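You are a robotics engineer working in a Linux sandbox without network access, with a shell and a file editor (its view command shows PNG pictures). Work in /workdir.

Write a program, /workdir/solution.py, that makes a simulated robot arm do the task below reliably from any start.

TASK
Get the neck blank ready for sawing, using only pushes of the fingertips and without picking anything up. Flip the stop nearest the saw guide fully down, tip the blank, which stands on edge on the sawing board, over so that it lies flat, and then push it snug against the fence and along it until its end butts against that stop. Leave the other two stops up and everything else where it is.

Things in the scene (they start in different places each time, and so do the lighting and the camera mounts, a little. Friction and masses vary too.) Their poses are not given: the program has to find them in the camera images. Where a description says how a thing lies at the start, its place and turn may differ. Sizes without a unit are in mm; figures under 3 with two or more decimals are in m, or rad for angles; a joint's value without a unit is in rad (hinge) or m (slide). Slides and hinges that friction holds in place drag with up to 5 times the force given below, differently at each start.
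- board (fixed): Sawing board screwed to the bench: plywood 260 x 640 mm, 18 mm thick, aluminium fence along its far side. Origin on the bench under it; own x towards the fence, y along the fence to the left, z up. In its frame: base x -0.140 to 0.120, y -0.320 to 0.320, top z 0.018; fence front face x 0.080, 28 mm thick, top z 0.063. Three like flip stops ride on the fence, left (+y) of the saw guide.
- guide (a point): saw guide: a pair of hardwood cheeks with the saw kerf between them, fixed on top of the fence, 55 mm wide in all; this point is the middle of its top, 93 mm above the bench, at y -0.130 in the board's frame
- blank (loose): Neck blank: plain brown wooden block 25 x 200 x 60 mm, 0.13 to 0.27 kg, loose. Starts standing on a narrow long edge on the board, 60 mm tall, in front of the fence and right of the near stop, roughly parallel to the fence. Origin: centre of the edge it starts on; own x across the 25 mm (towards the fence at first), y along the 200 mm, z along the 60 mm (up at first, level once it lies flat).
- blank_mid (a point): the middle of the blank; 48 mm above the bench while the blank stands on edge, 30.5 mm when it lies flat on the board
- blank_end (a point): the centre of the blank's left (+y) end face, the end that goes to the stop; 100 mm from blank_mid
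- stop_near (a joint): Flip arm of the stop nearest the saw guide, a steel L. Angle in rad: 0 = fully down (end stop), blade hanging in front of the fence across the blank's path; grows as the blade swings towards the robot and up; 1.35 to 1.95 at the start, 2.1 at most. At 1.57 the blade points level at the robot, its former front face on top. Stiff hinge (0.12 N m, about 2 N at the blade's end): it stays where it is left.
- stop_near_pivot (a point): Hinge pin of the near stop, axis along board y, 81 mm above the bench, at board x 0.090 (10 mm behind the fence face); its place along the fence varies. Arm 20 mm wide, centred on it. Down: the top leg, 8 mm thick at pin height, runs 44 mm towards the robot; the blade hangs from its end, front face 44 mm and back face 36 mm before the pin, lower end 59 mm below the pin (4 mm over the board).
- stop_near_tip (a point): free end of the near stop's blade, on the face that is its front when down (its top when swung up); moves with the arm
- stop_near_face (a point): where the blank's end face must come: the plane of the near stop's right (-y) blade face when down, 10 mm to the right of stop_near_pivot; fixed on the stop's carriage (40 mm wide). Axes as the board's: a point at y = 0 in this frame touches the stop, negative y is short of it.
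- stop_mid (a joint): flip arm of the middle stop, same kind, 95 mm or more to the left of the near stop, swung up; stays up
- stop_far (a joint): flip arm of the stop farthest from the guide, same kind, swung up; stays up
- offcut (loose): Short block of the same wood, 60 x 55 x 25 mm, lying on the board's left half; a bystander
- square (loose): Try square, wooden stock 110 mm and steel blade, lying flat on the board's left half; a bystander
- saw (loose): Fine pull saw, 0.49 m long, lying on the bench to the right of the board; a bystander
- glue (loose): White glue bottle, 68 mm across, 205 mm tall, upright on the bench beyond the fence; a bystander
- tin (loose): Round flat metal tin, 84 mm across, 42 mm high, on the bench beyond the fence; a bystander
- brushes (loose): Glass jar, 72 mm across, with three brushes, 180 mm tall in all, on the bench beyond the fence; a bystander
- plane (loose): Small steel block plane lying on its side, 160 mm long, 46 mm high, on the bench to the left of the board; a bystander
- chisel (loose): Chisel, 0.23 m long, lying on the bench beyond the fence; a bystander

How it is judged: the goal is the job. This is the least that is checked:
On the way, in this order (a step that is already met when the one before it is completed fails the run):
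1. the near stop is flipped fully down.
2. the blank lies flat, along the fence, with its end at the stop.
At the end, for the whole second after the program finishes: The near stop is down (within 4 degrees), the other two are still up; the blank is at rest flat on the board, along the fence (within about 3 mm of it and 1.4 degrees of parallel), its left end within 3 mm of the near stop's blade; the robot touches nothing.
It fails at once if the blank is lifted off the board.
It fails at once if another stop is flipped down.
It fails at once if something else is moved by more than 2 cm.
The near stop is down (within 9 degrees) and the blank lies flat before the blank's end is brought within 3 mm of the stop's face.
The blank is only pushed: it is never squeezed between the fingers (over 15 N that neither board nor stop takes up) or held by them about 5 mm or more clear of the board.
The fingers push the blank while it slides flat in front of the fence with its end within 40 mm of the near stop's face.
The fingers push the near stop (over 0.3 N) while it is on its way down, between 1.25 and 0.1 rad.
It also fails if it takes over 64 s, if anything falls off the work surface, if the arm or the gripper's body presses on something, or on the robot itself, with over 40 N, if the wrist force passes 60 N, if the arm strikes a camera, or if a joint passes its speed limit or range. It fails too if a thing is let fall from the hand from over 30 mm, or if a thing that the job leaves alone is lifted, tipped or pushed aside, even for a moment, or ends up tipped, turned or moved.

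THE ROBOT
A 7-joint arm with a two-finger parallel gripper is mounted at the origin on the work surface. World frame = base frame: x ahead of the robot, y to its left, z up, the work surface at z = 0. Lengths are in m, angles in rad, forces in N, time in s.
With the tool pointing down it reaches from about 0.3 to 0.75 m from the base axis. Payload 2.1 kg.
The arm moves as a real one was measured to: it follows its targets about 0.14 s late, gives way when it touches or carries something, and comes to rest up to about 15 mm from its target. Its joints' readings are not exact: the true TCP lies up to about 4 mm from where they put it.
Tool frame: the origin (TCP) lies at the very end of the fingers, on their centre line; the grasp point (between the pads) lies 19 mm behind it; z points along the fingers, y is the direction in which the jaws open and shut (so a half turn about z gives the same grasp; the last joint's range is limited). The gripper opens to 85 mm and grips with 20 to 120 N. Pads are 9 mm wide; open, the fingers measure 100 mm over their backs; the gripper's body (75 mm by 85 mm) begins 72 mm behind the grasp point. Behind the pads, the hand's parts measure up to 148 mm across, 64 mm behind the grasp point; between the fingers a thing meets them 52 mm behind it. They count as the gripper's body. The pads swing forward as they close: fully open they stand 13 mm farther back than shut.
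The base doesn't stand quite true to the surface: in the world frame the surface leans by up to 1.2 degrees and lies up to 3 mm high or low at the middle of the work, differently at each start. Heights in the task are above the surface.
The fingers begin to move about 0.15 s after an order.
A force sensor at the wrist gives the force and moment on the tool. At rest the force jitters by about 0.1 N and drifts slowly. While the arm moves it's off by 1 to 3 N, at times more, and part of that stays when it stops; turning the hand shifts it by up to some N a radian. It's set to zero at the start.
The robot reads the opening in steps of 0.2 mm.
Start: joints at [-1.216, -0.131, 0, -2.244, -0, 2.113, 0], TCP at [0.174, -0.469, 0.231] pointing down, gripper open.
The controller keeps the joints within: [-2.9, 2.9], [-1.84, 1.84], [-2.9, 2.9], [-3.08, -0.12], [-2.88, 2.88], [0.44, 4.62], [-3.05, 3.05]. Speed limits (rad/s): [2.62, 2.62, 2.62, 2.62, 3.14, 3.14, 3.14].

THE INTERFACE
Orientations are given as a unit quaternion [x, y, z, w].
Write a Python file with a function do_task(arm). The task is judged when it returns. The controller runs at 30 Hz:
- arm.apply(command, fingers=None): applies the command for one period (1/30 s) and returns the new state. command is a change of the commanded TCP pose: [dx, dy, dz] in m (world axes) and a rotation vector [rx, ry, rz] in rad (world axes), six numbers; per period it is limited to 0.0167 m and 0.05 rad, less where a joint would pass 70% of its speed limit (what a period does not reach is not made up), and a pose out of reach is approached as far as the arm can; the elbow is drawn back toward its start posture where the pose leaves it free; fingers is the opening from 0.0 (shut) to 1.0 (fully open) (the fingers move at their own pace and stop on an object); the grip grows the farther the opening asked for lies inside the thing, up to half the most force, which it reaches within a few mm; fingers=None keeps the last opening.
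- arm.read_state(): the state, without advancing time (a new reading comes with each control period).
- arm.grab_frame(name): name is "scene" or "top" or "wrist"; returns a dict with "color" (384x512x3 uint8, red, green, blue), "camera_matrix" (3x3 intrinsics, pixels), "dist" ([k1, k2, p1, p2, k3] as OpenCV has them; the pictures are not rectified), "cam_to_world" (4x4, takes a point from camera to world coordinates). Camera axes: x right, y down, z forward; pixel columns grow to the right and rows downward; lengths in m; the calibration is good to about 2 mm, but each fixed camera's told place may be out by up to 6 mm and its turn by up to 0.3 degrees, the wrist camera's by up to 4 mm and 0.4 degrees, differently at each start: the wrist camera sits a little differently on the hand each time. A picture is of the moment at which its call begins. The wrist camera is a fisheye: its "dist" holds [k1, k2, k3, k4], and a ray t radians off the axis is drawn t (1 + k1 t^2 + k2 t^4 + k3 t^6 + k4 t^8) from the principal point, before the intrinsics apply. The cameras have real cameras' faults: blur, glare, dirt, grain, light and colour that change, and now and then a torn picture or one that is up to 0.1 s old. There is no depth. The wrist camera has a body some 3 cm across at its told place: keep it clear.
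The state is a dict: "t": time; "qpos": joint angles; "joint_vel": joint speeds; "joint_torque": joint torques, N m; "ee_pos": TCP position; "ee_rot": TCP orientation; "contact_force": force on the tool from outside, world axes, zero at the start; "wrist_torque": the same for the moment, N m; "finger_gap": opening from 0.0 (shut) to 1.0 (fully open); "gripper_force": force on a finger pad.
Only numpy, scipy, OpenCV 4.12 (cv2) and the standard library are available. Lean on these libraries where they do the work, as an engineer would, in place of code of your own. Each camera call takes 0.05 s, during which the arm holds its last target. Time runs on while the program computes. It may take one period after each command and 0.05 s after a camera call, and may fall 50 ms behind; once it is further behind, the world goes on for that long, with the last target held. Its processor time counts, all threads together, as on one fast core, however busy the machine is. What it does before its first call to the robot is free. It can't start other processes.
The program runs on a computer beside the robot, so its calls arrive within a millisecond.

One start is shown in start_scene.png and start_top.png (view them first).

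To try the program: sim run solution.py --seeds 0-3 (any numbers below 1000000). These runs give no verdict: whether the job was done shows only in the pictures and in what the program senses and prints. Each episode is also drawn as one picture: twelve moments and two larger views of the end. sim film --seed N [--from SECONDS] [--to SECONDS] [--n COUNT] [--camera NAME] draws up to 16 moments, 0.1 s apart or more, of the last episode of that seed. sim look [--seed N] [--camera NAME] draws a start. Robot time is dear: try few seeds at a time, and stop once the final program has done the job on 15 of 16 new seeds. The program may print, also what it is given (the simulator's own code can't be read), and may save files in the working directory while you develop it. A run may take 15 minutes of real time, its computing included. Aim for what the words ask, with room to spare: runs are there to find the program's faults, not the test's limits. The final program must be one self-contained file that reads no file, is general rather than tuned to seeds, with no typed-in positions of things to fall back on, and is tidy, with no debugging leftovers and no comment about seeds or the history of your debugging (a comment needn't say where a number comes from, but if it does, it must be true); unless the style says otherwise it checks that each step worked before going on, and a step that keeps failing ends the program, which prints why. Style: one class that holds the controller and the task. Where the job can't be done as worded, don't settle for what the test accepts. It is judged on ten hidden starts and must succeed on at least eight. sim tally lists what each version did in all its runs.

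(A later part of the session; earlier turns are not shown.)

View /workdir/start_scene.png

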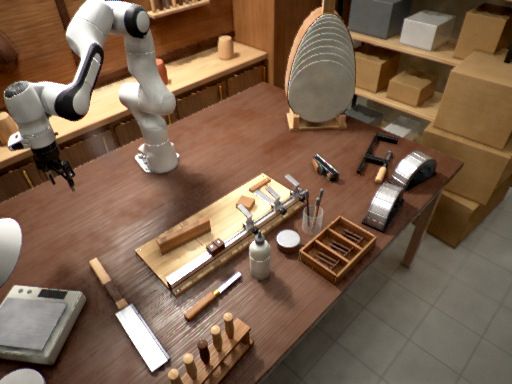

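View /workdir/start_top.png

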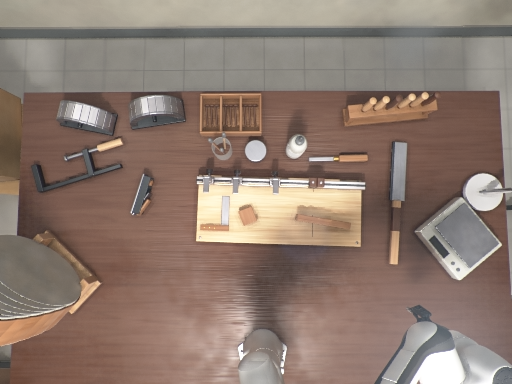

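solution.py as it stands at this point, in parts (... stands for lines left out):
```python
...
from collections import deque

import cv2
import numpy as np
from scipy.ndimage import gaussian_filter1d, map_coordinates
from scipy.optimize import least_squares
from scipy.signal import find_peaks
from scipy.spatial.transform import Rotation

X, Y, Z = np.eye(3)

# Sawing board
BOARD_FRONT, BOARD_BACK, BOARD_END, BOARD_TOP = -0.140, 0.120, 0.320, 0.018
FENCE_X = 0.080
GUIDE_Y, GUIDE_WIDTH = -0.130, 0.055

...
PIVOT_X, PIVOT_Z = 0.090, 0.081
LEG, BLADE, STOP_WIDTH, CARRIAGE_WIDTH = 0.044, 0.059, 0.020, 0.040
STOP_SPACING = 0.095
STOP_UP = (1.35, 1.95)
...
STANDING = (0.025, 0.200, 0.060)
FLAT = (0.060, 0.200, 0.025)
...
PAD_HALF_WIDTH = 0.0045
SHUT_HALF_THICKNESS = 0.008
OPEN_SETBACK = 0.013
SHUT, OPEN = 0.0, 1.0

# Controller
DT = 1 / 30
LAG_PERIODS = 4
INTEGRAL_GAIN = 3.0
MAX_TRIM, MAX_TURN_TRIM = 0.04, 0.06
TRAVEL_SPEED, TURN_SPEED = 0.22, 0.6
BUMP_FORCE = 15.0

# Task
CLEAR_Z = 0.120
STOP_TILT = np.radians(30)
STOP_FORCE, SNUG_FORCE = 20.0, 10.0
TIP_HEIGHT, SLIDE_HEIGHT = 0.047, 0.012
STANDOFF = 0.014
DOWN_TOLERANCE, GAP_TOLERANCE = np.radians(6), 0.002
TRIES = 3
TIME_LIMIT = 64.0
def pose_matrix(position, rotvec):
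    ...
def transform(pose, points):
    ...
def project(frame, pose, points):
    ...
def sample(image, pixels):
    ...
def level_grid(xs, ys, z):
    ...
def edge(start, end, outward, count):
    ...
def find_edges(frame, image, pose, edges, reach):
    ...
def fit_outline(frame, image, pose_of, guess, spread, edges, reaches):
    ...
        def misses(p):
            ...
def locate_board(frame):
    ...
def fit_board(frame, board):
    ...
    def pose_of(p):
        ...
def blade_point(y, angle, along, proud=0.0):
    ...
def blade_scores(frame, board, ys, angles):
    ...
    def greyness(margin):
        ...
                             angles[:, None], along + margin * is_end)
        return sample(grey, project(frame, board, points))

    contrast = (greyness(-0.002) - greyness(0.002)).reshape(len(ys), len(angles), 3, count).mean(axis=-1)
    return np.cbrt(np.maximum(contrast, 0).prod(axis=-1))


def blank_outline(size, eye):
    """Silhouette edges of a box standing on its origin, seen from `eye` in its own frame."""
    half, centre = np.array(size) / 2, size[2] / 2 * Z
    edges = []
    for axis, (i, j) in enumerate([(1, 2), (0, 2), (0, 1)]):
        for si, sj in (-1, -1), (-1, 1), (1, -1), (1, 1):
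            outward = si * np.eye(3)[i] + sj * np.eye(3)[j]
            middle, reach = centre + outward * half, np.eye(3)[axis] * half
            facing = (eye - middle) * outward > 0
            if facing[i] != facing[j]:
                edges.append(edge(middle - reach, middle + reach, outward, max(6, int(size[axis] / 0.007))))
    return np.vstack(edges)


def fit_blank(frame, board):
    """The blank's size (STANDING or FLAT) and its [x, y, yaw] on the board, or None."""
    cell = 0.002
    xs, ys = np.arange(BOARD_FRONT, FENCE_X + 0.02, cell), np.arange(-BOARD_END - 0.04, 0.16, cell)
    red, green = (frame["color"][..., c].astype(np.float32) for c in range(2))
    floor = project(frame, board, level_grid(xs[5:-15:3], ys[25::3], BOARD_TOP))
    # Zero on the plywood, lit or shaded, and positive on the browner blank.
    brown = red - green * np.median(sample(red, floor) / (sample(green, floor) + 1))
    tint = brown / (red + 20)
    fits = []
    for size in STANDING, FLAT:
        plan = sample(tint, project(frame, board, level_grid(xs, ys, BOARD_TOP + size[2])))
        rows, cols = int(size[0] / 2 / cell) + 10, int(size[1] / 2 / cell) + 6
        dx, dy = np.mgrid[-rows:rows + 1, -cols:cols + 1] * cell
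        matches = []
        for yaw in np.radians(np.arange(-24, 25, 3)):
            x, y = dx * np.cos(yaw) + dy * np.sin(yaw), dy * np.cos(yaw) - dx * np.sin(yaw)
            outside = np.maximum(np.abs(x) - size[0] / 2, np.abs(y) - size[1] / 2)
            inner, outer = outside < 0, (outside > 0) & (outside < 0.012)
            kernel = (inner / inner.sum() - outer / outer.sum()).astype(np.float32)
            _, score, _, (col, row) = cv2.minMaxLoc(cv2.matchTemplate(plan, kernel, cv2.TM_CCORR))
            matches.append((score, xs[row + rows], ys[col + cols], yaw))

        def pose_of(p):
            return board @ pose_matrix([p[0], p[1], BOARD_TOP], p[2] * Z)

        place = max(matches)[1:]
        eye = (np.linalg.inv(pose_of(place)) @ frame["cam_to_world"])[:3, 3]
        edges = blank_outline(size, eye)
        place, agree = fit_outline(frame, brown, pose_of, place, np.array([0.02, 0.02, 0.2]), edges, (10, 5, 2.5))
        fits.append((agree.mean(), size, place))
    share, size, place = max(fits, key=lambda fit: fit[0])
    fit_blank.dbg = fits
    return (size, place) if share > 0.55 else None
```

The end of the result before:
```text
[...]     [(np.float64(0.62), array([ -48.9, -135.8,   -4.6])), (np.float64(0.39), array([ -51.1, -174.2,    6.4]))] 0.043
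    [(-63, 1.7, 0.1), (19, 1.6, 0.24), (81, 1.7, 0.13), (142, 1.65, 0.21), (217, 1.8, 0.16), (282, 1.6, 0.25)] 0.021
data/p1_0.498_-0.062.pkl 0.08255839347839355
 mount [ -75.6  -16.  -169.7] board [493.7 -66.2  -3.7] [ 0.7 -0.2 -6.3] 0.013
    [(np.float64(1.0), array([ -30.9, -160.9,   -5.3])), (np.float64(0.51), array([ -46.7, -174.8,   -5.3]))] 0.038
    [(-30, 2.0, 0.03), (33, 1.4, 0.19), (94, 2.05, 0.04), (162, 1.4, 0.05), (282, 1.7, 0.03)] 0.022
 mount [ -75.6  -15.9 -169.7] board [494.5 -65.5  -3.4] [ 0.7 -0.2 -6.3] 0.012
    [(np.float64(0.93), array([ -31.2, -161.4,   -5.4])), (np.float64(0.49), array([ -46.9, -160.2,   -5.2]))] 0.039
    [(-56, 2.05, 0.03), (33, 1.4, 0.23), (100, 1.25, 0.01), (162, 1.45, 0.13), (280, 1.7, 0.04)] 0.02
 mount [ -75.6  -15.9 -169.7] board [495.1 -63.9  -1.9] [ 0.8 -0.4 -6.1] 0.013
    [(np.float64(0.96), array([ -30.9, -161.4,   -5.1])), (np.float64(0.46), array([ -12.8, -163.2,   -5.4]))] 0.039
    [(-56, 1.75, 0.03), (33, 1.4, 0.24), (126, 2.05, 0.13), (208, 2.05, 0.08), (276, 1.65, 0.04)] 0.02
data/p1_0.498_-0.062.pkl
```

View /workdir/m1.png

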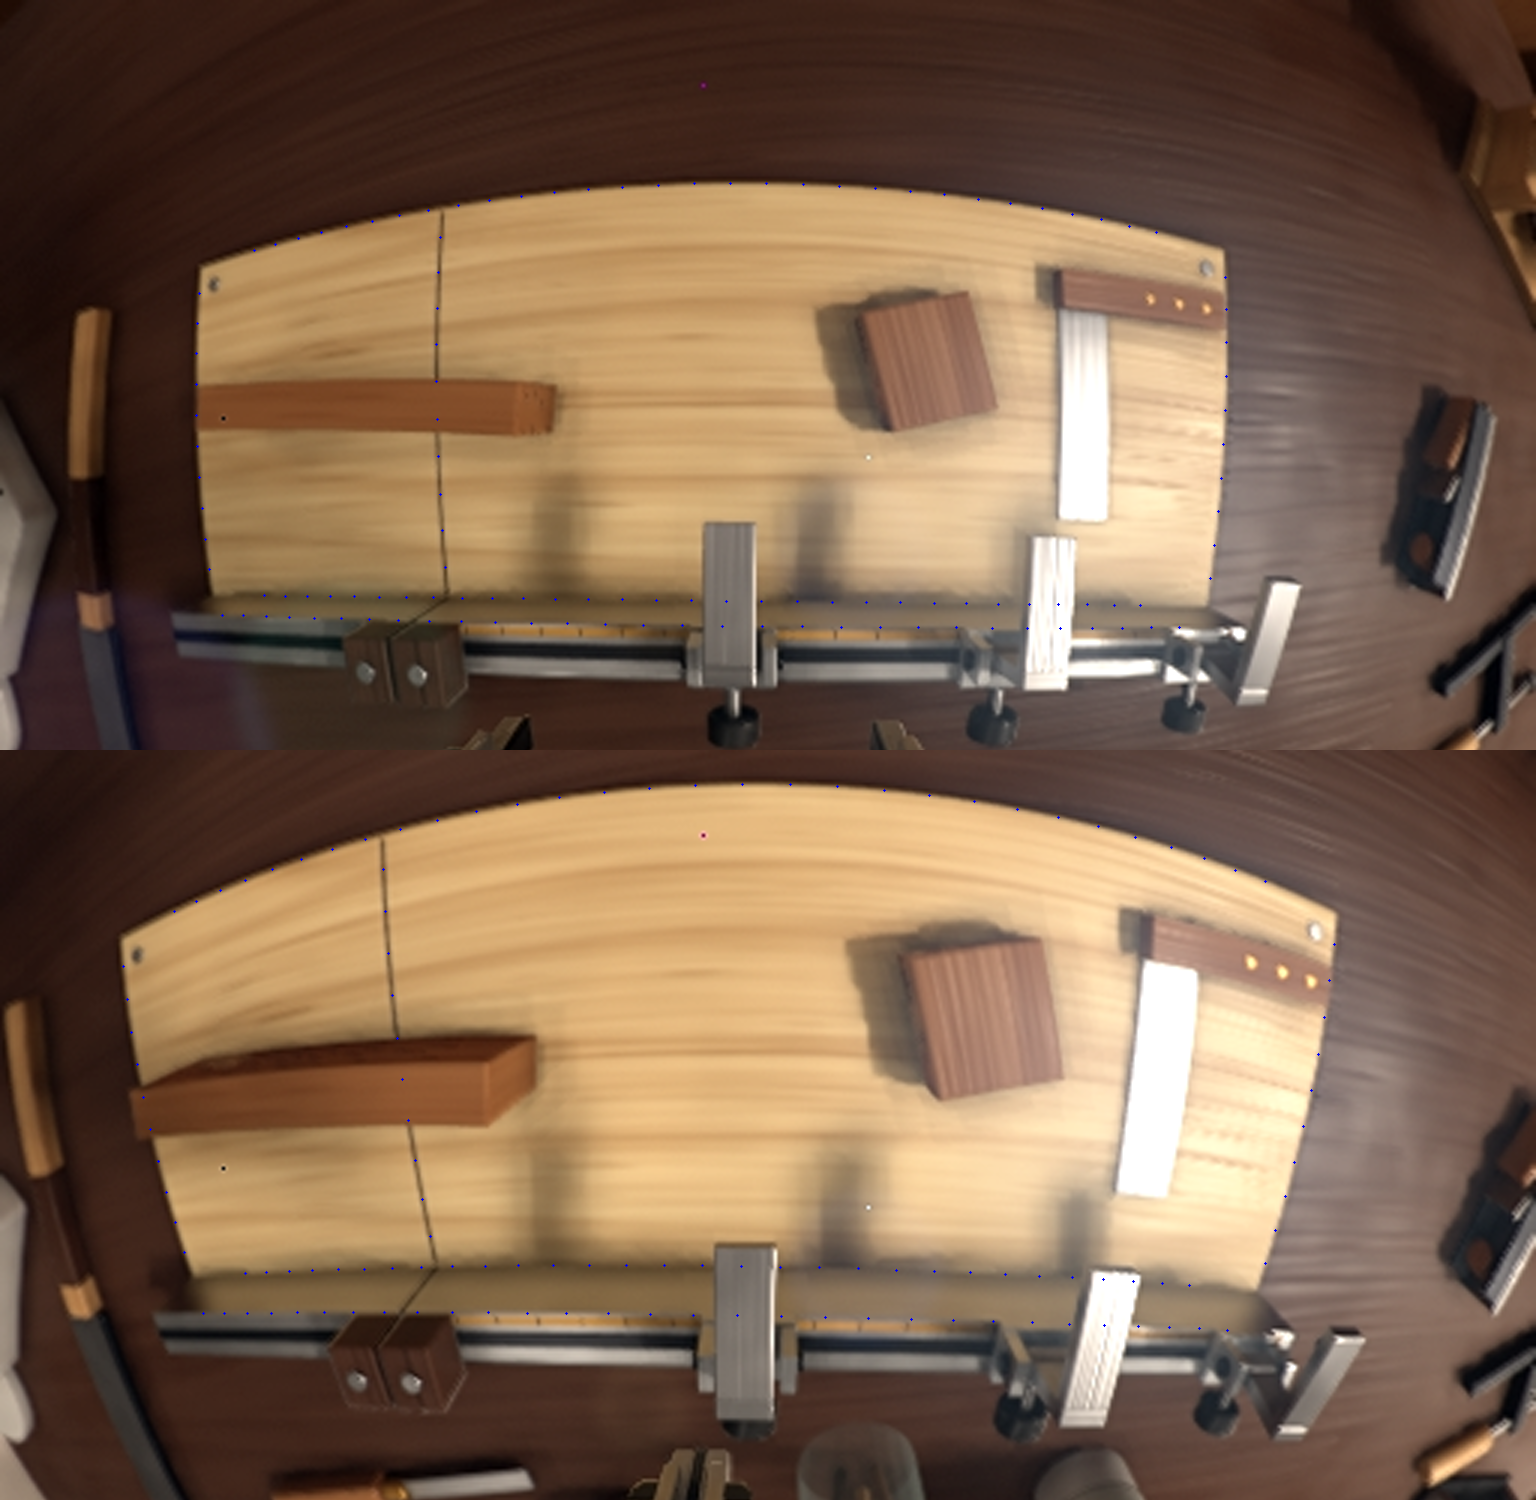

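```bash
cd /workdir; python3 - <<'E'
s=open('solution.py').read()
s=s.replace("    fit_blank.dbg = fits\n","")
s=s.replace('''def blank_outline''','''def find_near_stop(views):
    """Place along the fence and angle of the raised stop nearest the guide, or None."""
    ys = np.arange(GUIDE_Y + (GUIDE_WIDTH + CARRIAGE_WIDTH) / 2, BOARD_END - 2 * STOP_SPACING, 0.0005)
    angles = np.arange(STOP_UP[0] - 0.05, STOP_UP[1] + 0.05, 0.03)
    scores = gmean([blade_scores(frame, board, ys, angles) + 1e-6 for frame, board in views])
    profile = scores.max(axis=1)
    peaks, _ = find_peaks(profile, height=max(0.06, 0.55 * profile.max()), distance=0.9 * STOP_SPACING / 0.0005)
    return (ys[peaks[0]], angles[scores[peaks[0]].argmax()]) if len(peaks) else None


def blank_outline''')
s=s.replace("from scipy.spatial.transform import Rotation\n","from scipy.spatial.transform import Rotation\nfrom scipy.stats import gmean\n")
s+='''

class BlankSetter:
    """The arm's controller and the task. A step that cannot be done raises RuntimeError."""

    def __init__(self, arm):
        self.arm = arm
        self.state = arm.read_state()
        self.board = None
        self.stop_y = None
        self.fingers = OPEN
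        self.goal = self.sent = np.array(self.state["ee_pos"]), Rotation.from_quat(self.state["ee_rot"])
        self.past_goals = deque([self.goal], maxlen=LAG_PERIODS + 1)
        self.trim = np.zeros(6)
        self.forces = deque([self.state["contact_force"]], maxlen=6)
        self.force_zero = np.zeros(3)

    # Control

    def step(self, position, rotation):
        """One period towards a world pose, with an integral trim for the arm's friction and sag."""
        self.goal = position, rotation
        self.past_goals.append(self.goal)
        due_position, due_rotation = self.past_goals[0]
        error = np.r_[due_position - self.state["ee_pos"],
                      (due_rotation * Rotation.from_quat(self.state["ee_rot"]).inv()).as_rotvec()]
        self.trim = np.clip(self.trim + INTEGRAL_GAIN * DT * error, -MAX_TRIM, MAX_TRIM)
        target = position + self.trim[:3], Rotation.from_rotvec(self.trim[3:]) * rotation
        command = np.r_[target[0] - self.sent[0], (target[1] * self.sent[1].inv()).as_rotvec()]
        self.state = self.arm.apply(command, self.fingers)
        self.sent = target
        self.forces.append(self.state["contact_force"])

    def tcp(self):
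        return transform(np.linalg.inv(self.board), self.state["ee_pos"])

    def force(self):
        return np.linalg.norm(np.mean(list(self.forces)[-2:], axis=0) - self.force_zero)

    def move(self, path, speed, rotation=None, stop_force=np.inf):
        """Move the TCP through the points of `path`; tells whether it was halted by `stop_force`."""
        points = np.vstack([self.goal[0], transform(self.board, np.atleast_2d(path))])
        lengths = np.r_[0, np.cumsum(np.linalg.norm(np.diff(points, axis=0), axis=1))]
        start = self.goal[1]
        turn = np.zeros(3) if rotation is None else (rotation * start.inv()).as_rotvec()
        cruise = max(lengths[-1] / speed, np.linalg.norm(turn) / TURN_SPEED, DT)
        pace = np.convolve(np.ones(round(cruise / DT)), np.hanning(4 + round(speed / ACCELERATION / DT)))
        for share in np.cumsum(pace) / pace.sum():
            position = np.array([np.interp(share * lengths[-1], lengths, axis) for axis in points.T])
            self.step(position, Rotation.from_rotvec(share * turn) * start)
            if self.force() > stop_force:
                self.goal = np.array(self.state["ee_pos"]), self.goal[1]
                self.past_goals.extend([self.goal] * self.past_goals.maxlen)
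                return True
        return False

    def settle(self, tolerance=0.002):
        """Wait, free of contact, for the arm and the fingers to arrive; then zero the force."""
        for period in range(36):
            self.step(*self.goal)
            if (period >= LAG_PERIODS and np.linalg.norm(self.goal[0] - self.state["ee_pos"]) < tolerance
                    and abs(self.state["finger_gap"] - self.fingers) < 0.03):
                break
        self.force_zero = np.mean(self.forces, axis=0)

    def hand(self, yaw=0.0, tilt=0.0):
        """Fingers down, jaws along the fence, camera towards the robot; `tilt` points them at the fence."""
        return Rotation.from_matrix(self.board[:3, :3]) * Rotation.from_euler("ZYX", [yaw, -tilt, np.pi])

    def travel(self, point, clear_z, rotation):
        """Go over `point` at `clear_z` or higher, rising first if need be."""
        here = self.tcp()
        path = [[here[0], here[1], clear_z]] if here[2] < clear_z - 0.005 else []
        self.move(path + [[point[0], point[1], max(point[2], clear_z)]], TRAVEL_SPEED, rotation)

    def reach(self, point, clear_z, rotation, fingers):
        """Bring the fingertips down to `point` from above."""
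        self.fingers = fingers
        self.travel(point, clear_z, rotation)
        self.settle(0.003)
        if self.move(point, DESCENT_SPEED, stop_force=BUMP_FORCE):
            raise RuntimeError("the fingers met something on their way down")
        self.settle()

    def back_off(self, direction):
        self.move(self.tcp() + STANDOFF * np.asarray(direction), 0.06)

    # Looking

    def look(self, y, measure, what):
        """Measure something in a wrist picture taken over `y`, trying other viewpoints if that fails."""
        for dx, dy in VIEW_SHIFTS:
            self.travel([VIEW_X + dx, y + dy, VIEW_Z], CLEAR_Z, self.hand())
            self.fingers = OPEN
            self.settle()
            for _ in range(TRIES):
                frame = self.arm.grab_frame("wrist")
                board = fit_board(frame, self.board)
                result = None if board is None else measure(frame, board)
                if result is not None:
                    self.board = board
                    return result
        raise RuntimeError(f"could not make out {what}")

    def find_board(self):
        for _ in range(TRIES):
            self.board = locate_board(self.arm.grab_frame("top"))
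            if self.board is not None:
                return
        raise RuntimeError("could not find the board")

    def look_at_blank(self):
        return self.look(GUIDE_Y, fit_blank, "the blank")

    # Task

    def flip_stop(self):
        side_view = self.look(GUIDE_Y, lambda *view: view, "the board")
        self.stop_y, angle = self.look(0.0, lambda *view: find_near_stop([side_view, view]), "the near stop")
        print('stop', self.stop_y, angle)
        for _ in range(TRIES):
            firm = self.sweep_stop(angle)
            angle = self.look(self.stop_y, lambda *view: stop_angle(*view, self.stop_y), "the near stop")
            print('after', firm, angle)
            if firm and angle < DOWN_TOLERANCE:
                return
        raise RuntimeError("the near stop does not go down")

    def sweep_stop(self, angle):
        """Follow the blade's arc down and press it home; tells whether it came up against its end stop."""
        angles = np.linspace(angle, 0, 30)
        # Creeping towards the blade's end makes the fingers' friction help it down.
        along = np.interp(angles, [0, STOP_UP[1]], [0.044, 0.034])
        corner = PAD_HALF_WIDTH * np.abs(np.cos(angles + STOP_TILT))
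        arc = blade_point(self.stop_y, angles, along, corner)
        start = blade_point(self.stop_y, angle, along[0], corner[0] + STANDOFF)
        self.reach(start, start[2] + 0.02, self.hand(tilt=STOP_TILT), SHUT)
        firm = (self.move(arc[:-3], 0.04, stop_force=STOP_FORCE)
                or self.move([*arc[-3:], arc[-1] + [0.024, 0, -0.008]], PRESS_SPEED, stop_force=STOP_FORCE))
        print('stop press', (self.tcp() - arc[-1]) * 1e3)
        self.back_off(-1.5 * X)
        return firm

    def lay_flat(self):
        """Tip the blank towards the fence; returns where it then lies."""
        size, place = self.look_at_blank()
        for _ in range(TRIES):
            if size == FLAT:
                break
            print('standing', place)
            self.tip_blank(place)
            size, place = self.look_at_blank()
        if size != FLAT:
            raise RuntimeError("the blank does not tip over")
        return place

    def tip_blank(self, place):
        """Push high on the blank with both fingers, along the arc that it takes about its far lower edge."""
        x, y, yaw = place
        thickness, length, height = STANDING
        if x + thickness / 2 + height + abs(yaw) * length / 2 > FENCE_X:
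            raise RuntimeError("the blank stands too near the fence to fall flat")
        leans = np.radians(np.linspace(0, 38, 12))[:, None]
        contact = Rotation.from_rotvec(leans * Y).apply([-thickness, 0, TIP_HEIGHT]) + thickness / 2 * X
        arc = contact - [PAD_HALF_WIDTH, 0, OPEN_SETBACK]
        path = transform(pose_matrix([x, y, BOARD_TOP], yaw * Z), np.vstack([arc[0] - STANDOFF * X, arc]))
        self.reach(path[0], BOARD_TOP + height + 0.02, self.hand(yaw), OPEN)
        self.move(path[1:], 0.03, stop_force=SNUG_FORCE)
        self.settle()

    def push_to_fence(self, place):
        """Push the flat blank's long side with both fingers until the fence resists."""
        x, y, yaw = place
        behind = FLAT[0] / 2 + PAD_HALF_WIDTH
        z = BOARD_TOP + SLIDE_HEIGHT - OPEN_SETBACK
        self.reach([x - behind - STANDOFF - 0.05 * abs(yaw), y, z], LOW_CLEAR_Z, self.hand(), OPEN)
        return self.push_home(np.array([FENCE_X - FLAT[0] / 2 - behind, y, z]), X)

    def push_to_stop(self, y):
        """Push the blank's right end, its middle now at `y`, along the fence until the stop resists."""
        behind = FLAT[1] / 2 + SHUT_HALF_THICKNESS
        x, z = FENCE_X - FLAT[0] / 2, BOARD_TOP + SLIDE_HEIGHT
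        # Pushing off centre turns the leading end to the fence; drifting inwards keeps the other end there.
        self.reach([x - 0.011, y - behind - STANDOFF - 0.004, z], LOW_CLEAR_Z, self.hand(), SHUT)
        return self.push_home(np.array([x - 0.004, self.home()[1] - behind, z]), Y)

    def push_home(self, end, direction):
        """Push to the expected `end` and slowly on; tells whether the blank came to a firm halt there."""
        margin = 0.008
        firm = (self.move(end - margin * direction, SLIDE_SPEED, stop_force=SNUG_FORCE)
                or self.move(end + 0.02 * direction, PRESS_SPEED, stop_force=SNUG_FORCE))
        print('push', firm, (self.tcp() - end) * 1e3)
        there = abs((self.tcp() - end) @ direction) < margin
        self.back_off(-direction)
        return firm and there

    def home(self):
        """The blank's [x, y, yaw] when it lies against the fence and the stop."""
        return np.array([FENCE_X - FLAT[0] / 2, self.stop_y - STOP_WIDTH / 2 - FLAT[1] / 2, 0.0])

    def seat_blank(self, place):
        self.push_to_fence(place)
        for _ in range(TRIES):
            butted = self.push_to_stop(place[1])
            snug = self.push_to_fence(self.home())
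            size, place = self.look_at_blank()
            dx, dy, yaw = self.home() - place
            fence_gap, stop_gap = dx + abs(yaw) * FLAT[1] / 2, dy
            print('gaps', dx * 1e3, dy * 1e3, np.degrees(yaw))
            if size == FLAT and butted and snug and max(fence_gap, stop_gap) < GAP_TOLERANCE:
                return
            if self.state["t"] > TIME_LIMIT - 15:
                break
        raise RuntimeError("the blank is not seated")

    def run(self):
        self.find_board()
        self.flip_stop()
        self.seat_blank(self.lay_flat())


def do_task(arm):
    try:
        BlankSetter(arm).run()
    except RuntimeError as reason:
        print(f"Stopped: {reason}.")
    else:
        print("Done: the stop is down and the blank lies against it and the fence.")
'''
s=s.replace('''def blank_outline''','''def stop_angle(frame, board, y):
    return 0.0


def blank_outline''')
s=s.replace('''MAX_TRIM, MAX_TURN_TRIM = 0.04, 0.06
TRAVEL_SPEED, TURN_SPEED = 0.22, 0.6
''','''MAX_TRIM = np.repeat([0.04, 0.06], 3)
TRAVEL_SPEED, DESCENT_SPEED, SLIDE_SPEED, PRESS_SPEED = 0.22, 0.10, 0.05, 0.012
TURN_SPEED, ACCELERATION = 0.6, 0.45
''').replace("CLEAR_Z = 0.120\n","""CLEAR_Z, LOW_CLEAR_Z = 0.160, 0.065
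VIEW_X, VIEW_Z = 0.060, 0.210
VIEW_SHIFTS = ((0.0, 0.0), (-0.03, -0.04), (0.02, 0.03))
""")
open('solution.py','w').write(s)
E
cat > dev/wrap.py <<'E'

# ---- development logging
import pickle
_do=do_task
class _Tap:
    def __init__(s,a): s.a=a; s.L=[]; s.F=[]; s.c=None
    def read_state(s): return s.a.read_state()
    def apply(s,c,f=None):
        st=s.a.apply(c,f); b=_S[0]; s.L.append((st,b.goal[0].copy(),b.trim.copy(),b.board,b.force_zero)); return st
    def grab_frame(s,n):
        f=s.a.grab_frame(n); s.F.append((n,s.a.read_state()['t'],f,_S[0].board,_S[0].stop_y)); return f
_S=[]
_init=BlankSetter.__init__
def _i(self,arm): _S[:]=[self]; _init(self,arm)
BlankSetter.__init__=_i
def do_task(arm):
    np.set_printoptions(precision=3,suppress=True)
    t=_Tap(arm)
    try: _do(t)
    finally:
        b=_S[0].board
        n=f'/workdir/data/r_{b[0,3]:.3f}_{b[1,3]:.3f}.pkl'; print(n)
        pickle.dump(dict(L=t.L,F=t.F),open(n,'wb'))
E
cat solution.py dev/wrap.py > dev/run.py; sim run dev/run.py --seeds 1
```

```text
seed 1: ran (52.25 s, 0.47 s of it while the program computed)
  peaks (forces smoothed over 0.04 s; joint_speed as a share of its limit): {'wrist_N': 19.92, 'joint_speed': 0.66}
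  printed:
    stop 0.019000000000000086 1.6000000000000003
    stop press [ 3.509  0.757 90.168]
    after True 0.0
    standing [-0.052 -0.171 -0.073]
    push True [-5.251  0.155 -1.761]
    push False [-0.117 19.591 -0.195]
    push True [-3.427 -0.396  4.797]
    gaps -1.1874000979411672 -26.536235412808445 -0.06978002717313647
    Stopped: the blank is not seated.
    /workdir/data/r_0.478_0.041.pkl
seed 1 drawn, picture: /workdir/pics/film_5_1.png
1 run
```

View /workdir/pics/film_5_1.png

```bash
cd /workdir; cat > dev/log.py <<'E'
import sys,pickle; sys.path.insert(0,'/workdir')
from solution import *
np.set_printoptions(precision=1,suppress=True,linewidth=170,formatter={'float':lambda v:f'{v:7.1f}'})
d=pickle.load(open(sys.argv[1],'rb')); a,b,k=float(sys.argv[2]),float(sys.argv[3]),int(sys.argv[4])
for s,g,tr,B,fz in d['L'][::k]:
    if a<=s['t']<=b:
        I=np.linalg.inv(B); p=transform(I,s['ee_pos'])
        print(f"{s['t']:5.2f}",p*1e3,(p-transform(I,g))*1e3,tr[:3]*1e3,I[:3,:3]@(s['contact_force']-fz),f"{s['finger_gap']:.2f}")
E
python3 dev/log.py data/r_0.478_0.041.pkl 0 15 3
```

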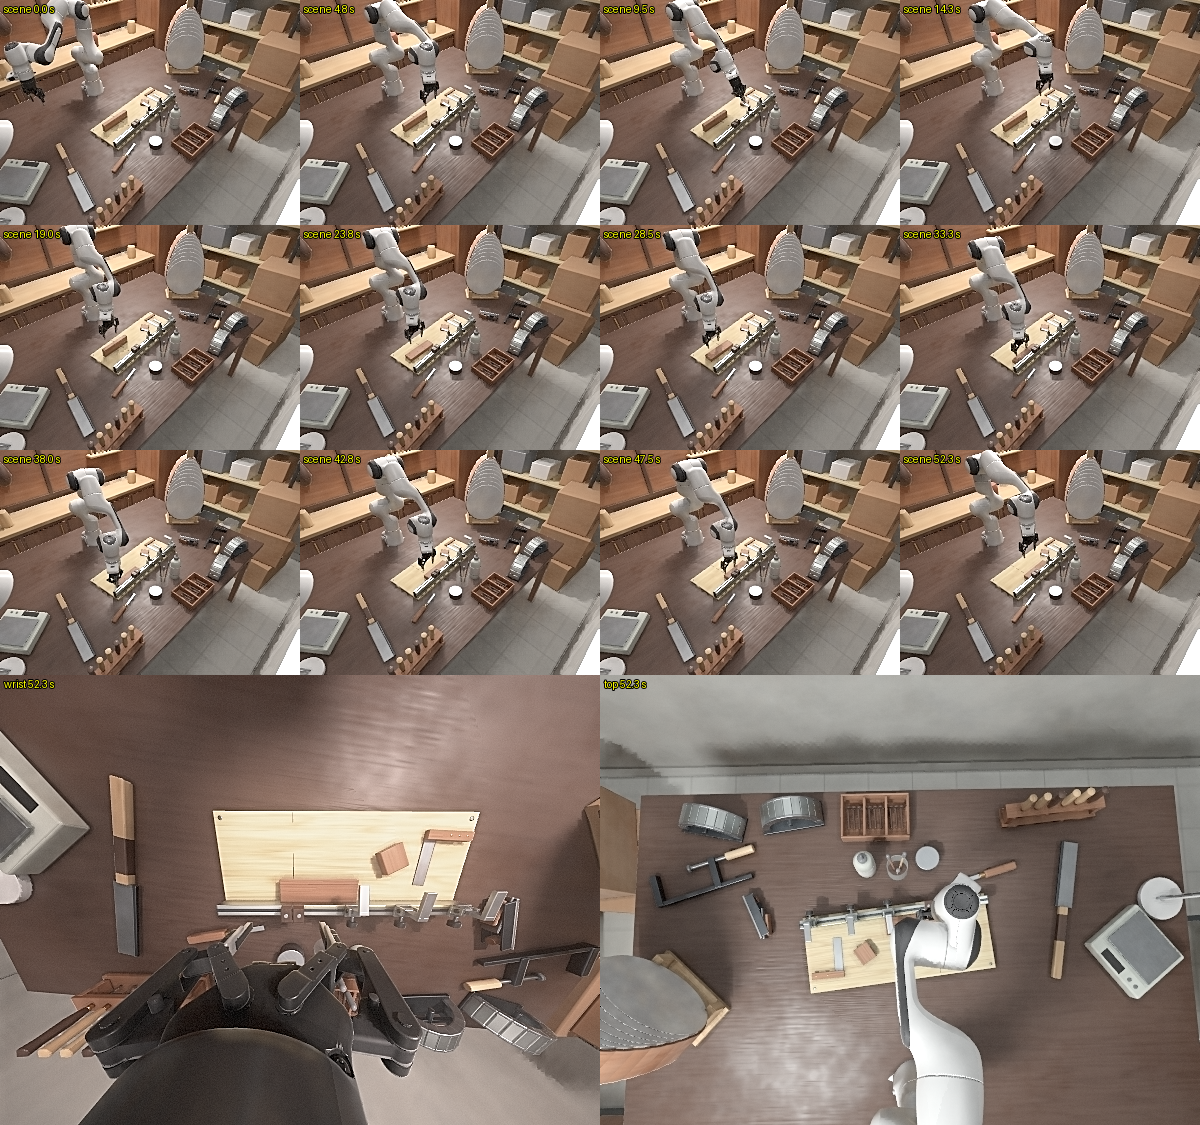

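```text
 0.19 [ -360.8  -485.9   231.5] [   -0.0    -0.0     0.0] [    0.0     0.0     0.0] [    0.1    -0.0    -0.1] 1.00
 0.29 [ -360.8  -485.8   231.5] [   -0.4    -0.3     0.0] [    0.0     0.0    -0.0] [   -0.0    -0.1    -0.0] 1.00
 0.39 [ -360.8  -485.8   231.5] [   -3.0    -2.6     0.2] [    0.0     0.0    -0.0] [   -0.3    -0.1     0.1] 1.00
 0.49 [ -359.5  -485.3   231.2] [   -9.3    -8.4     0.3] [    0.2     0.3    -0.0] [   -0.8    -0.1     0.6] 1.00
 0.59 [ -354.2  -482.5   229.6] [  -16.7   -16.4    -0.7] [    0.8     1.3     0.1] [   -0.9    -0.0     0.2] 1.00
 0.69 [ -342.9  -475.7   226.7] [  -21.4   -23.0    -2.7] [    1.9     3.5     0.7] [   -0.6    -0.3    -1.5] 1.00
 0.79 [ -326.2  -463.8   224.4] [  -21.4   -25.4    -4.3] [    3.1     6.8     2.0] [   -0.5    -0.5    -0.5] 1.00
 0.89 [ -306.1  -447.8   223.8] [  -18.2   -23.6    -3.9] [    3.8    10.2     3.5] [   -0.0    -0.9    -0.3] 1.00
 0.99 [ -285.4  -429.7   225.0] [  -14.4   -19.8    -1.9] [    3.5    12.6     4.8] [    0.9    -0.6     0.2] 1.00
 1.09 [ -266.9  -411.3   226.8] [  -12.7   -15.6     0.7] [    2.3    13.7     5.4] [   -0.8     1.8     0.3] 1.00
 1.19 [ -250.8  -393.9   228.1] [  -13.4   -12.4     2.9] [    1.1    13.6     5.2] [    0.1     0.8    -0.9] 1.00
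 1.29 [ -236.2  -378.0   228.3] [  -15.6   -10.7     3.9] [    0.4    12.8     4.4] [    0.5     0.6     1.8] 1.00
 1.39 [ -221.7  -363.4   227.2] [  -18.0   -10.4     3.8] [    0.4    11.7     3.5] [    2.1     1.6    -0.4] 1.00
 1.49 [ -206.3  -349.7   225.4] [  -19.4   -11.0     2.8] [    1.1    10.6     2.7] [    0.5     1.6     0.5] 1.00
 1.59 [ -190.0  -336.2   223.5] [  -20.0   -11.7     1.8] [    2.0     9.9     2.3] [   -0.3     3.2    -1.4] 1.00
 1.69 [ -173.5  -322.2   222.9] [  -20.3   -11.9     2.0] [    3.1     9.3     2.0] [    0.3     0.5    -0.4] 1.00
 1.79 [ -157.1  -307.6   222.8] [  -20.7   -11.5     2.7] [    4.2     8.7     1.6] [   -0.4     2.7     0.9] 1.00
 1.89 [ -141.5  -292.5   222.4] [  -21.9   -10.7     3.2] [    5.6     8.0     0.9] [    0.6     1.4     1.9] 1.00
 1.99 [ -126.3  -277.5   221.1] [  -23.6    -9.9     2.8] [    7.4     7.0     0.3] [    0.6     2.1    -0.3] 1.00
 2.09 [ -110.3  -263.4   219.8] [  -24.4   -10.0     2.3] [    9.7     6.0    -0.3] [    1.9     2.0    -0.6] 1.00
 2.19 [  -92.9  -250.1   218.7] [  -23.8   -11.0     2.1] [   12.1     5.2    -0.7] [    2.9     4.0    -1.0] 1.00
 2.29 [  -74.2  -237.2   217.6] [  -22.0   -12.3     1.9] [   14.1     4.6    -1.0] [    3.1     2.2     1.5] 1.00
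 2.39 [  -54.8  -223.9   216.3] [  -19.5   -13.3     1.4] [   15.5     4.3    -1.3] [    2.0     2.5     1.4] 1.00
 2.49 [  -35.4  -209.8   214.7] [  -16.9   -13.4     0.7] [   16.1     4.1    -1.4] [    2.3     2.8    -0.1] 1.00
 2.59 [  -16.5  -195.1   213.2] [  -14.8   -12.9     0.1] [   15.9     3.8    -1.3] [    1.8     3.6     0.1] 1.00
 2.69 [    1.2  -181.2   212.0] [  -13.9   -13.2    -0.3] [   15.2     3.3    -1.0] [    1.1     1.3     0.9] 1.00
 2.79 [   18.3  -167.6   211.0] [  -13.3   -13.5    -0.5] [   14.3     2.9    -0.7] [    1.0     2.3     2.2] 1.00
 2.89 [   34.2  -153.8   210.2] [  -11.5   -11.7    -0.5] [   13.5     2.7    -0.3] [    1.0     3.7     0.4] 1.00
 2.99 [   48.3  -140.8   209.6] [   -6.8    -6.6    -0.6] [   12.7     2.5     0.1] [    0.3     3.2    -0.3] 1.00
 3.09 [   59.3  -130.8   209.0] [    0.1    -0.1    -1.1] [   11.9     1.8     0.5] [    1.5     3.7    -1.4] 1.00
 3.19 [   66.1  -125.1   208.2] [    6.1     4.9    -1.8] [   10.6     0.3     0.9] [    2.5     3.4    -1.0] 1.00
 3.29 [   68.5  -124.3   207.5] [    8.5     5.7    -2.5] [    8.5    -1.7     1.5] [    2.2     3.9    -0.5] 1.00
 3.39 [   67.9  -127.0   207.4] [    7.9     3.0    -2.6] [    6.2    -3.5     2.3] [    1.4     2.8    -0.1] 1.00
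 3.49 [   66.8  -130.4   207.2] [    6.8    -0.4    -2.8] [    4.1    -4.4     3.1] [    1.2     2.6    -0.5] 1.00
 3.59 [   66.1  -132.8   207.1] [    6.1    -2.8    -2.9] [    2.1    -4.3     4.0] [    1.3     3.0    -0.7] 1.00
 3.69 [   65.9  -133.5   207.0] [    5.9    -3.5    -3.0] [    0.2    -3.6     4.9] [    1.2     2.7    -0.1] 1.00
 3.79 [   66.1  -133.0   207.0] [    6.1    -3.0    -3.0] [   -1.7    -2.8     5.8] [    1.7     3.2    -0.3] 1.00
 3.89 [   66.2  -132.1   207.6] [    6.2    -2.1    -2.4] [   -3.7    -2.2     6.6] [    1.2     2.9    -0.3] 1.00
 3.99 [   66.0  -131.5   209.0] [    6.0    -1.5    -1.0] [   -5.6    -1.9     7.2] [    0.9     3.2    -0.1] 1.00
 4.09 [   65.1  -131.3   210.3] [    5.1    -1.3     0.3] [   -7.4    -1.7     7.4] [    1.4     3.3    -0.3] 1.00
 4.19 [   63.2  -131.4   211.0] [    3.2    -1.4     1.0] [   -8.7    -1.5     7.2] [    1.0     2.8    -0.0] 1.00
 4.29 [   61.0  -131.5   211.3] [    1.0    -1.5     1.3] [   -9.5    -1.2     6.9] [    1.5     3.1     0.1] 1.00
 4.39 [   59.1  -131.5   211.3] [   -0.9    -1.5     1.3] [   -9.7    -0.7     6.5] [    1.0     3.0     0.5] 1.00
 4.54 [   48.6  -112.0   209.7] [   -2.7    -1.5     0.9] [   -9.3    -0.3     6.1] [    0.1     0.0    -0.3] 1.00
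 4.64 [   48.2  -111.9   209.5] [   -3.1    -1.8     0.6] [   -8.5     0.3     5.8] [    0.2    -0.1    -0.2] 1.00
 4.74 [   48.2  -111.6   209.3] [   -3.4    -5.1     0.4] [   -7.6     0.8     5.7] [    0.4    -0.3    -0.4] 1.00
 4.84 [   48.7  -109.3   209.3] [   -3.7   -12.6     0.3] [   -6.8     1.4     5.5] [    0.2    -0.5    -0.3] 1.00
 4.94 [   50.2  -102.4   209.1] [   -3.5   -22.4    -0.0] [   -6.1     2.6     5.4] [   -0.3    -1.2    -0.0] 1.00
 5.04 [   52.6   -88.8   208.8] [   -2.7   -29.8    -0.5] [   -5.8     4.7     5.4] [   -1.2    -1.0    -0.1] 1.00
 5.14 [   55.5   -67.8   208.7] [   -1.6   -30.5    -0.9] [   -5.9     7.5     5.5] [    0.3    -1.8     0.3] 1.00
 5.24 [   58.4   -42.0   209.0] [   -0.2   -23.2    -0.8] [   -6.4     9.8     5.7] [    1.1     1.6    -2.0] 1.00
 5.34 [   60.3   -16.8   209.6] [    0.8   -10.3    -0.4] [   -6.9    10.5     5.9] [   -1.0     0.0    -0.5] 1.00
 5.44 [   61.2     1.9   210.1] [    1.2     3.0     0.1] [   -7.3     9.1     5.9] [    0.6     1.6    -0.8] 1.00
 5.54 [   61.2    10.5   210.4] [    1.2    10.5     0.4] [   -7.4     6.2     5.8] [    0.7     1.3     0.3] 1.00
 5.64 [   61.2    10.3   210.4] [    1.2    10.3     0.4] [   -7.4     2.7     5.7] [    0.6     0.9    -0.6] 1.00
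 5.74 [   61.0     5.2   210.2] [    1.0     5.2     0.2] [   -7.4     0.0     5.7] [   -0.3     0.9    -0.5] 1.00
 6.06 [   59.5    -4.2   208.9] [    0.7    -3.8     0.1] [   -7.6    -1.0     5.6] [   -0.0    -0.8     0.6] 1.00
 6.16 [   59.4    -3.4   208.9] [    0.7    -3.0     0.1] [   -7.9     0.1     5.6] [    0.5    -0.5     0.2] 1.00
 6.26 [   59.3    -2.2   208.8] [    0.7    -2.2     0.9] [   -8.2     0.8     5.6] [    0.2    -0.2     0.6] 0.87
 6.36 [   58.9    -0.9   208.1] [    0.3    -1.9     2.5] [   -8.4     1.2     5.6] [    0.2    -0.2     0.2] 0.70
 6.46 [   61.0     0.4   206.3] [    2.7    -2.3     4.8] [   -8.6     1.4     5.5] [    0.4    -0.6     0.3] 0.52
 6.56 [   64.6     2.6   202.5] [    6.6    -2.2     6.2] [   -9.8     1.4     5.2] [    0.4     0.0     1.3] 0.34
 6.66 [   66.7     5.3   197.1] [    9.0    -1.8     6.1] [  -12.0     1.1     4.9] [   -0.2    -1.4     0.7] 0.17
 6.76 [   65.9     8.1   190.9] [    8.6    -1.2     5.2] [  -14.5     0.6     4.9] [    0.5    -0.7     1.7] 0.01
 6.86 [   62.8    10.8   184.9] [    5.7    -0.7     4.6] [  -16.7    -0.0     5.0] [    0.1     0.8     0.7] 0.00
 6.96 [   58.6    13.2   179.5] [    1.9    -0.6     4.6] [  -17.9    -0.7     5.3] [   -2.5     0.8     1.4] 0.00
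 7.06 [   54.5    15.2   174.7] [   -1.9    -0.7     4.9] [  -17.9    -1.1     5.4] [   -0.9    -0.6     0.7] 0.00
 7.16 [   50.9    16.9   169.9] [   -5.3    -0.7     4.2] [  -16.9    -1.4     5.4] [   -1.9     1.5     1.2] 0.00
 7.26 [   47.7    18.3   165.1] [   -8.3    -0.3     1.7] [  -14.9    -1.5     5.4] [   -1.6    -1.1     0.3] 0.00
 7.36 [   44.9    18.8   161.7] [  -11.1    -0.2    -0.8] [  -12.1    -1.3     5.7] [   -3.2    -0.4     1.3] 0.00
 7.46 [   44.0    18.6   161.0] [  -12.0    -0.4    -1.4] [   -8.6    -0.9     6.2] [   -1.7    -0.6     1.5] 0.00
 7.56 [   44.9    18.2   161.9] [  -11.1    -0.8    -0.5] [   -5.1    -0.3     6.5] [   -1.6    -0.7     1.4] 0.00
 7.66 [   46.0    18.2   163.1] [  -10.0    -0.8     0.7] [   -1.9     0.3     6.5] [   -2.1    -0.9     1.6] 0.00
 7.76 [   48.2    18.3   165.3] [   -7.8    -0.7     2.9] [    0.8     0.8     6.1] [   -1.4    -1.6     2.2] 0.00
 7.86 [   50.2    18.5   167.2] [   -5.8    -0.5     4.8] [    2.9     1.3     4.9] [   -1.6    -0.4     1.2] 0.00
 7.96 [   51.9    19.0   167.9] [   -4.1    -0.0     5.5] [    4.4     1.5     3.4] [   -1.0    -0.3     1.6] 0.00
 8.06 [   53.5    19.6   167.3] [   -2.4     0.6     4.9] [    5.5     1.6     1.7] [   -1.9     0.5     1.7] 0.00
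 8.16 [   55.0    20.1   165.8] [   -1.0     1.1     3.4] [    6.0     1.4     0.4] [   -0.6    -0.5     1.4] 0.00
 8.26 [   56.1    20.2   163.9] [    0.1     1.2     1.5] [    6.3     1.1    -0.4] [   -0.2    -0.4    -0.1] 0.00
 8.36 [   56.8    20.0   162.2] [    0.8     1.0     0.9] [    6.2     0.7    -0.7] [   -0.1    -0.5    -0.2] 0.00
 8.46 [   56.8    19.8   160.4] [    0.8     0.8     5.0] [    6.0     0.4    -0.5] [    0.2    -0.4     0.0] 0.00
 8.56 [   56.0    20.0   157.0] [    0.0     1.0    10.2] [    5.9     0.2    -0.4] [   -0.2    -0.2    -0.0] 0.00
 8.66 [   56.5    21.0   152.3] [    0.5     2.0     9.6] [    5.9    -0.3    -1.4] [   -0.6     0.0    -0.2] 0.00
 8.76 [   57.3    21.4   146.4] [    1.4     2.4     4.0] [    5.7    -1.0    -3.0] [    0.8    -0.4    -0.2] 0.00
 8.86 [   57.9    21.0   141.1] [    1.9     2.0    -1.3] [    5.3    -1.7    -3.6] [   -0.1    -1.0    -0.1] 0.00
 8.96 [   58.3    20.2   138.0] [    2.3     1.2    -4.3] [    4.7    -2.3    -2.8] [   -0.3    -0.2    -0.6] 0.00
 9.06 [   58.7    19.4   137.5] [    2.7     0.4    -4.9] [    4.1    -2.7    -1.4] [    0.2    -0.6    -0.6] 0.00
 9.16 [   59.2    18.5   138.0] [    3.2    -0.5    -4.4] [    3.2    -2.8     0.0] [   -0.0    -0.3     0.1] 0.00
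 9.26 [   59.5    17.8   138.3] [    3.5    -1.2    -4.1] [    2.2    -2.7     1.3] [    0.2    -0.2     0.2] 0.00
 9.36 [   59.6    17.3   138.4] [    3.6    -1.7    -3.9] [    1.2    -2.4     2.5] [   -0.1    -0.4    -0.1] 0.00
 9.46 [   59.6    17.0   138.5] [    3.7    -2.0    -3.9] [    0.0    -2.0     3.7] [    0.1    -0.2    -0.5] 0.00
 9.56 [   59.6    16.9   138.5] [    3.6    -2.1    -3.9] [   -1.1    -1.5     4.9] [    0.3    -0.3     0.2] 0.00
 9.66 [   59.7    16.9   138.6] [    3.7    -2.1    -3.8] [   -2.3    -1.0     6.1] [   -0.3    -0.5    -0.0] 0.00
 9.76 [   59.9    16.9   139.4] [    3.9    -2.1    -3.0] [   -3.4    -0.5     7.1] [    0.0    -0.4     0.2] 0.00
 9.86 [   60.0    17.3   140.6] [    4.1    -1.7    -1.8] [   -4.7    -0.0     7.9] [    0.2    -0.4     0.1] 0.00
 9.96 [   59.6    17.9   141.7] [    3.6    -1.1    -0.7] [   -5.9     0.3     8.4] [   -0.2    -0.3    -0.2] 0.00
10.06 [   58.7    18.5   142.6] [    2.7    -0.5     0.8] [   -6.9     0.4     8.5] [    0.3     0.2     0.1] 0.00
10.16 [   57.4    18.9   142.7] [    1.5    -0.1     4.3] [   -7.6     0.5     8.4] [   -0.1     0.0     0.4] 0.00
10.26 [   55.5    19.3   141.1] [   -0.2     0.3     6.7] [   -7.9     0.4     8.0] [    0.6    -0.2     0.6] 0.00
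10.36 [   53.3    20.2   139.0] [   -2.3     1.2     8.7] [   -7.6     0.3     7.0] [    0.6    -0.2     0.3] 0.00
10.46 [   51.2    21.4   137.2] [   -2.8     2.4    10.1] [   -6.6    -0.1     5.3] [    0.2     0.3     0.3] 0.00
10.56 [   49.1    21.5   135.0] [   -1.8     2.5    10.4] [   -5.1    -0.7     3.1] [   -0.1    -0.3    -0.7] 0.00
10.66 [   46.9    20.6   131.6] [   -1.1     1.6     9.8] [   -3.7    -1.2     0.8] [   -0.5     0.0     0.3] 0.00
10.76 [   46.2    20.0   128.6] [    0.9     1.0     9.8] [   -2.6    -1.5    -1.2] [   -5.1     1.0     7.5] -0.00
10.86 [   46.1    20.0   128.6] [    3.3     1.0    12.9] [   -2.3    -1.7    -3.5] [   -3.3     1.4     8.0] -0.00
10.96 [   46.1    19.9   128.3] [    5.6     0.9    15.9] [   -2.8    -2.1    -6.7] [   -7.1     1.6    14.6] -0.00
11.06 [   44.9    19.6   126.1] [   -0.7    -0.2    -1.1] [   -3.5    -2.4    -9.3] [  -12.3     3.4    17.4] -0.00
11.16 [   41.9    19.6   122.4] [   -2.2    -0.2    -4.8] [   -3.0    -2.2    -8.6] [   -7.3     1.0    10.1] -0.00
11.26 [   41.2    19.4   121.8] [    2.3    -0.4    -5.3] [   -1.9    -2.0    -7.0] [   -2.7     3.5     7.6] -0.00
11.36 [   41.0    19.4   121.8] [    7.8    -0.4    -5.3] [   -1.5    -1.8    -5.5] [    0.5     3.5     5.4] -0.00
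11.46 [   40.8    19.0   121.8] [   13.2    -0.8    -5.4] [   -2.6    -1.8    -3.8] [    0.4     2.6     4.7] -0.00
11.56 [   40.1    19.1   121.5] [   15.4    -0.7    -5.7] [   -5.4    -1.9    -2.2] [    1.9     0.8     4.2] -0.00
11.66 [   38.4    18.9   119.9] [   13.8    -0.9    -7.3] [   -9.4    -2.1    -0.3] [    1.6     0.2     4.0] -0.00
11.76 [   36.3    18.6   117.9] [   11.6    -1.1    -9.5] [  -13.3    -2.3     2.1] [    2.3     0.3     4.0] -0.00
11.86 [   33.5    18.2   116.7] [    8.1    -1.5   -12.2] [  -16.5    -2.2     5.1] [    1.0     0.6     3.9] -0.00
11.96 [   28.5    17.4   115.8] [    1.3    -2.2   -17.4] [  -18.7    -2.0     8.5] [    1.7    -0.4     1.7] -0.00
12.06 [   20.1    16.1   114.7] [  -10.3    -3.3   -25.6] [  -18.7    -1.1    13.0] [    0.1     0.3    -1.3] 0.00
12.16 [   14.3    15.3   118.9] [  -20.1    -3.9   -30.5] [  -15.6     0.4    18.9] [   -0.6     0.5    -2.3] 0.00
12.26 [   15.6    15.5   131.7] [  -23.0    -3.5   -27.1] [  -10.5     2.3    25.0] [   -0.1     2.0    -1.2] 0.00
12.36 [   22.3    16.2   150.7] [  -20.4    -2.7   -17.8] [   -5.1     4.0    29.4] [    0.7    -0.1    -0.8] 0.00
12.46 [   30.1    17.1   170.9] [  -16.5    -1.9    -7.1] [   -0.7     5.2    30.7] [    0.9     0.7     0.3] 0.00
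12.56 [   35.7    17.7   190.1] [  -14.9    -1.3     2.5] [    2.7     6.1    28.9] [    1.5     0.1     1.0] 0.00
12.66 [   40.5    18.1   204.4] [  -14.0    -0.9     7.7] [    5.8     6.8    24.6] [    0.7    -0.4     1.5] 0.00
12.76 [   46.1    18.5   212.7] [  -11.4    -0.5     8.7] [    8.6     7.3    19.5] [   -0.1    -0.4     1.9] 0.00
12.86 [   53.4    19.0   215.4] [   -5.8    -0.0     7.1] [   10.7     7.6    15.1] [    1.3     0.0    -0.5] 0.00
12.96 [   61.7    19.5   213.1] [    1.8     0.5     3.3] [   11.3     7.6    12.3] [    2.5     0.8     0.8] 0.00
13.06 [   68.5    19.9   207.6] [    8.5     0.9    -2.4] [    9.9     7.3    11.6] [    1.7     0.5    -1.0] 0.00
13.16 [   72.1    20.0   202.2] [   12.1     1.0    -7.8] [    7.0     6.6    12.9] [    1.6     0.5    -1.2] 0.00
13.26 [   72.0    20.0   200.0] [   12.0     1.0   -10.0] [    3.4     5.9    15.6] [    1.1     0.4    -1.7] 0.02
13.36 [   72.2    20.1   201.0] [   12.2     1.1    -9.0] [   -0.1     5.2    18.6] [    1.7     0.2    -1.2] 0.19
13.46 [   72.6    20.1   203.5] [   12.6     1.1    -6.5] [   -3.7     4.5    21.1] [    1.5    -0.4    -1.1] 0.36
13.56 [   71.8    20.1   207.0] [   11.8     1.1    -3.0] [   -7.4     3.7    22.7] [    1.5    -0.1    -0.5] 0.54
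13.66 [   68.8    20.0   209.9] [    8.8     1.0    -0.1] [  -10.6     3.0    23.4] [    2.1    -0.1    -0.8] 0.71
13.76 [   64.5    19.8   212.0] [    4.5     0.8     2.0] [  -12.8     2.5    23.2] [    1.7    -0.1    -0.4] 0.89
13.86 [   60.1    19.7   212.9] [    0.1     0.7     2.9] [  -13.7     2.2    22.5] [    1.6     0.2    -1.8] 1.00
13.96 [   57.1    19.7   213.1] [   -2.9     0.7     3.1] [  -13.4     2.0    21.6] [    0.9     0.6    -0.9] 1.00
14.06 [   56.0    19.7   212.3] [   -4.0     0.7     2.3] [  -12.3     1.9    20.7] [    1.3    -0.1    -1.1] 1.00
14.16 [   56.1    19.7   211.2] [   -3.9     0.7     1.2] [  -11.1     1.8    20.1] [    1.5     0.4    -0.6] 1.00
14.26 [   56.4    19.7   210.5] [   -3.6     0.7     0.5] [  -10.0     1.7    19.8] [    1.2    -0.3    -0.8] 1.00
14.41 [   57.1    19.4   210.5] [   -3.0     0.6     0.5] [   -8.9     1.7    19.7] [   -0.3     0.2    -0.5] 1.00
14.51 [   57.4    19.4   210.6] [   -2.8     1.7     0.6] [   -8.0     1.6    19.5] [   -0.2     0.4    -0.5] 1.00
14.61 [   57.6    18.8   210.6] [   -2.6     6.5     0.6] [   -7.2     1.5    19.3] [   -0.1     0.6    -0.2] 1.00
14.71 [   57.7    15.6   210.6] [   -2.5    15.7     0.6] [   -6.4     1.1    19.1] [   -0.2     1.3    -0.3] 1.00
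14.81 [   57.7     6.5   210.6] [   -2.5    25.3     0.6] [   -5.5    -0.1    19.0] [    0.0     1.2    -0.9] 1.00
14.91 [   57.3   -10.5   210.6] [   -2.8    30.2     0.6] [   -4.5    -2.3    18.8] [    0.5     0.5     0.6] 1.00
```

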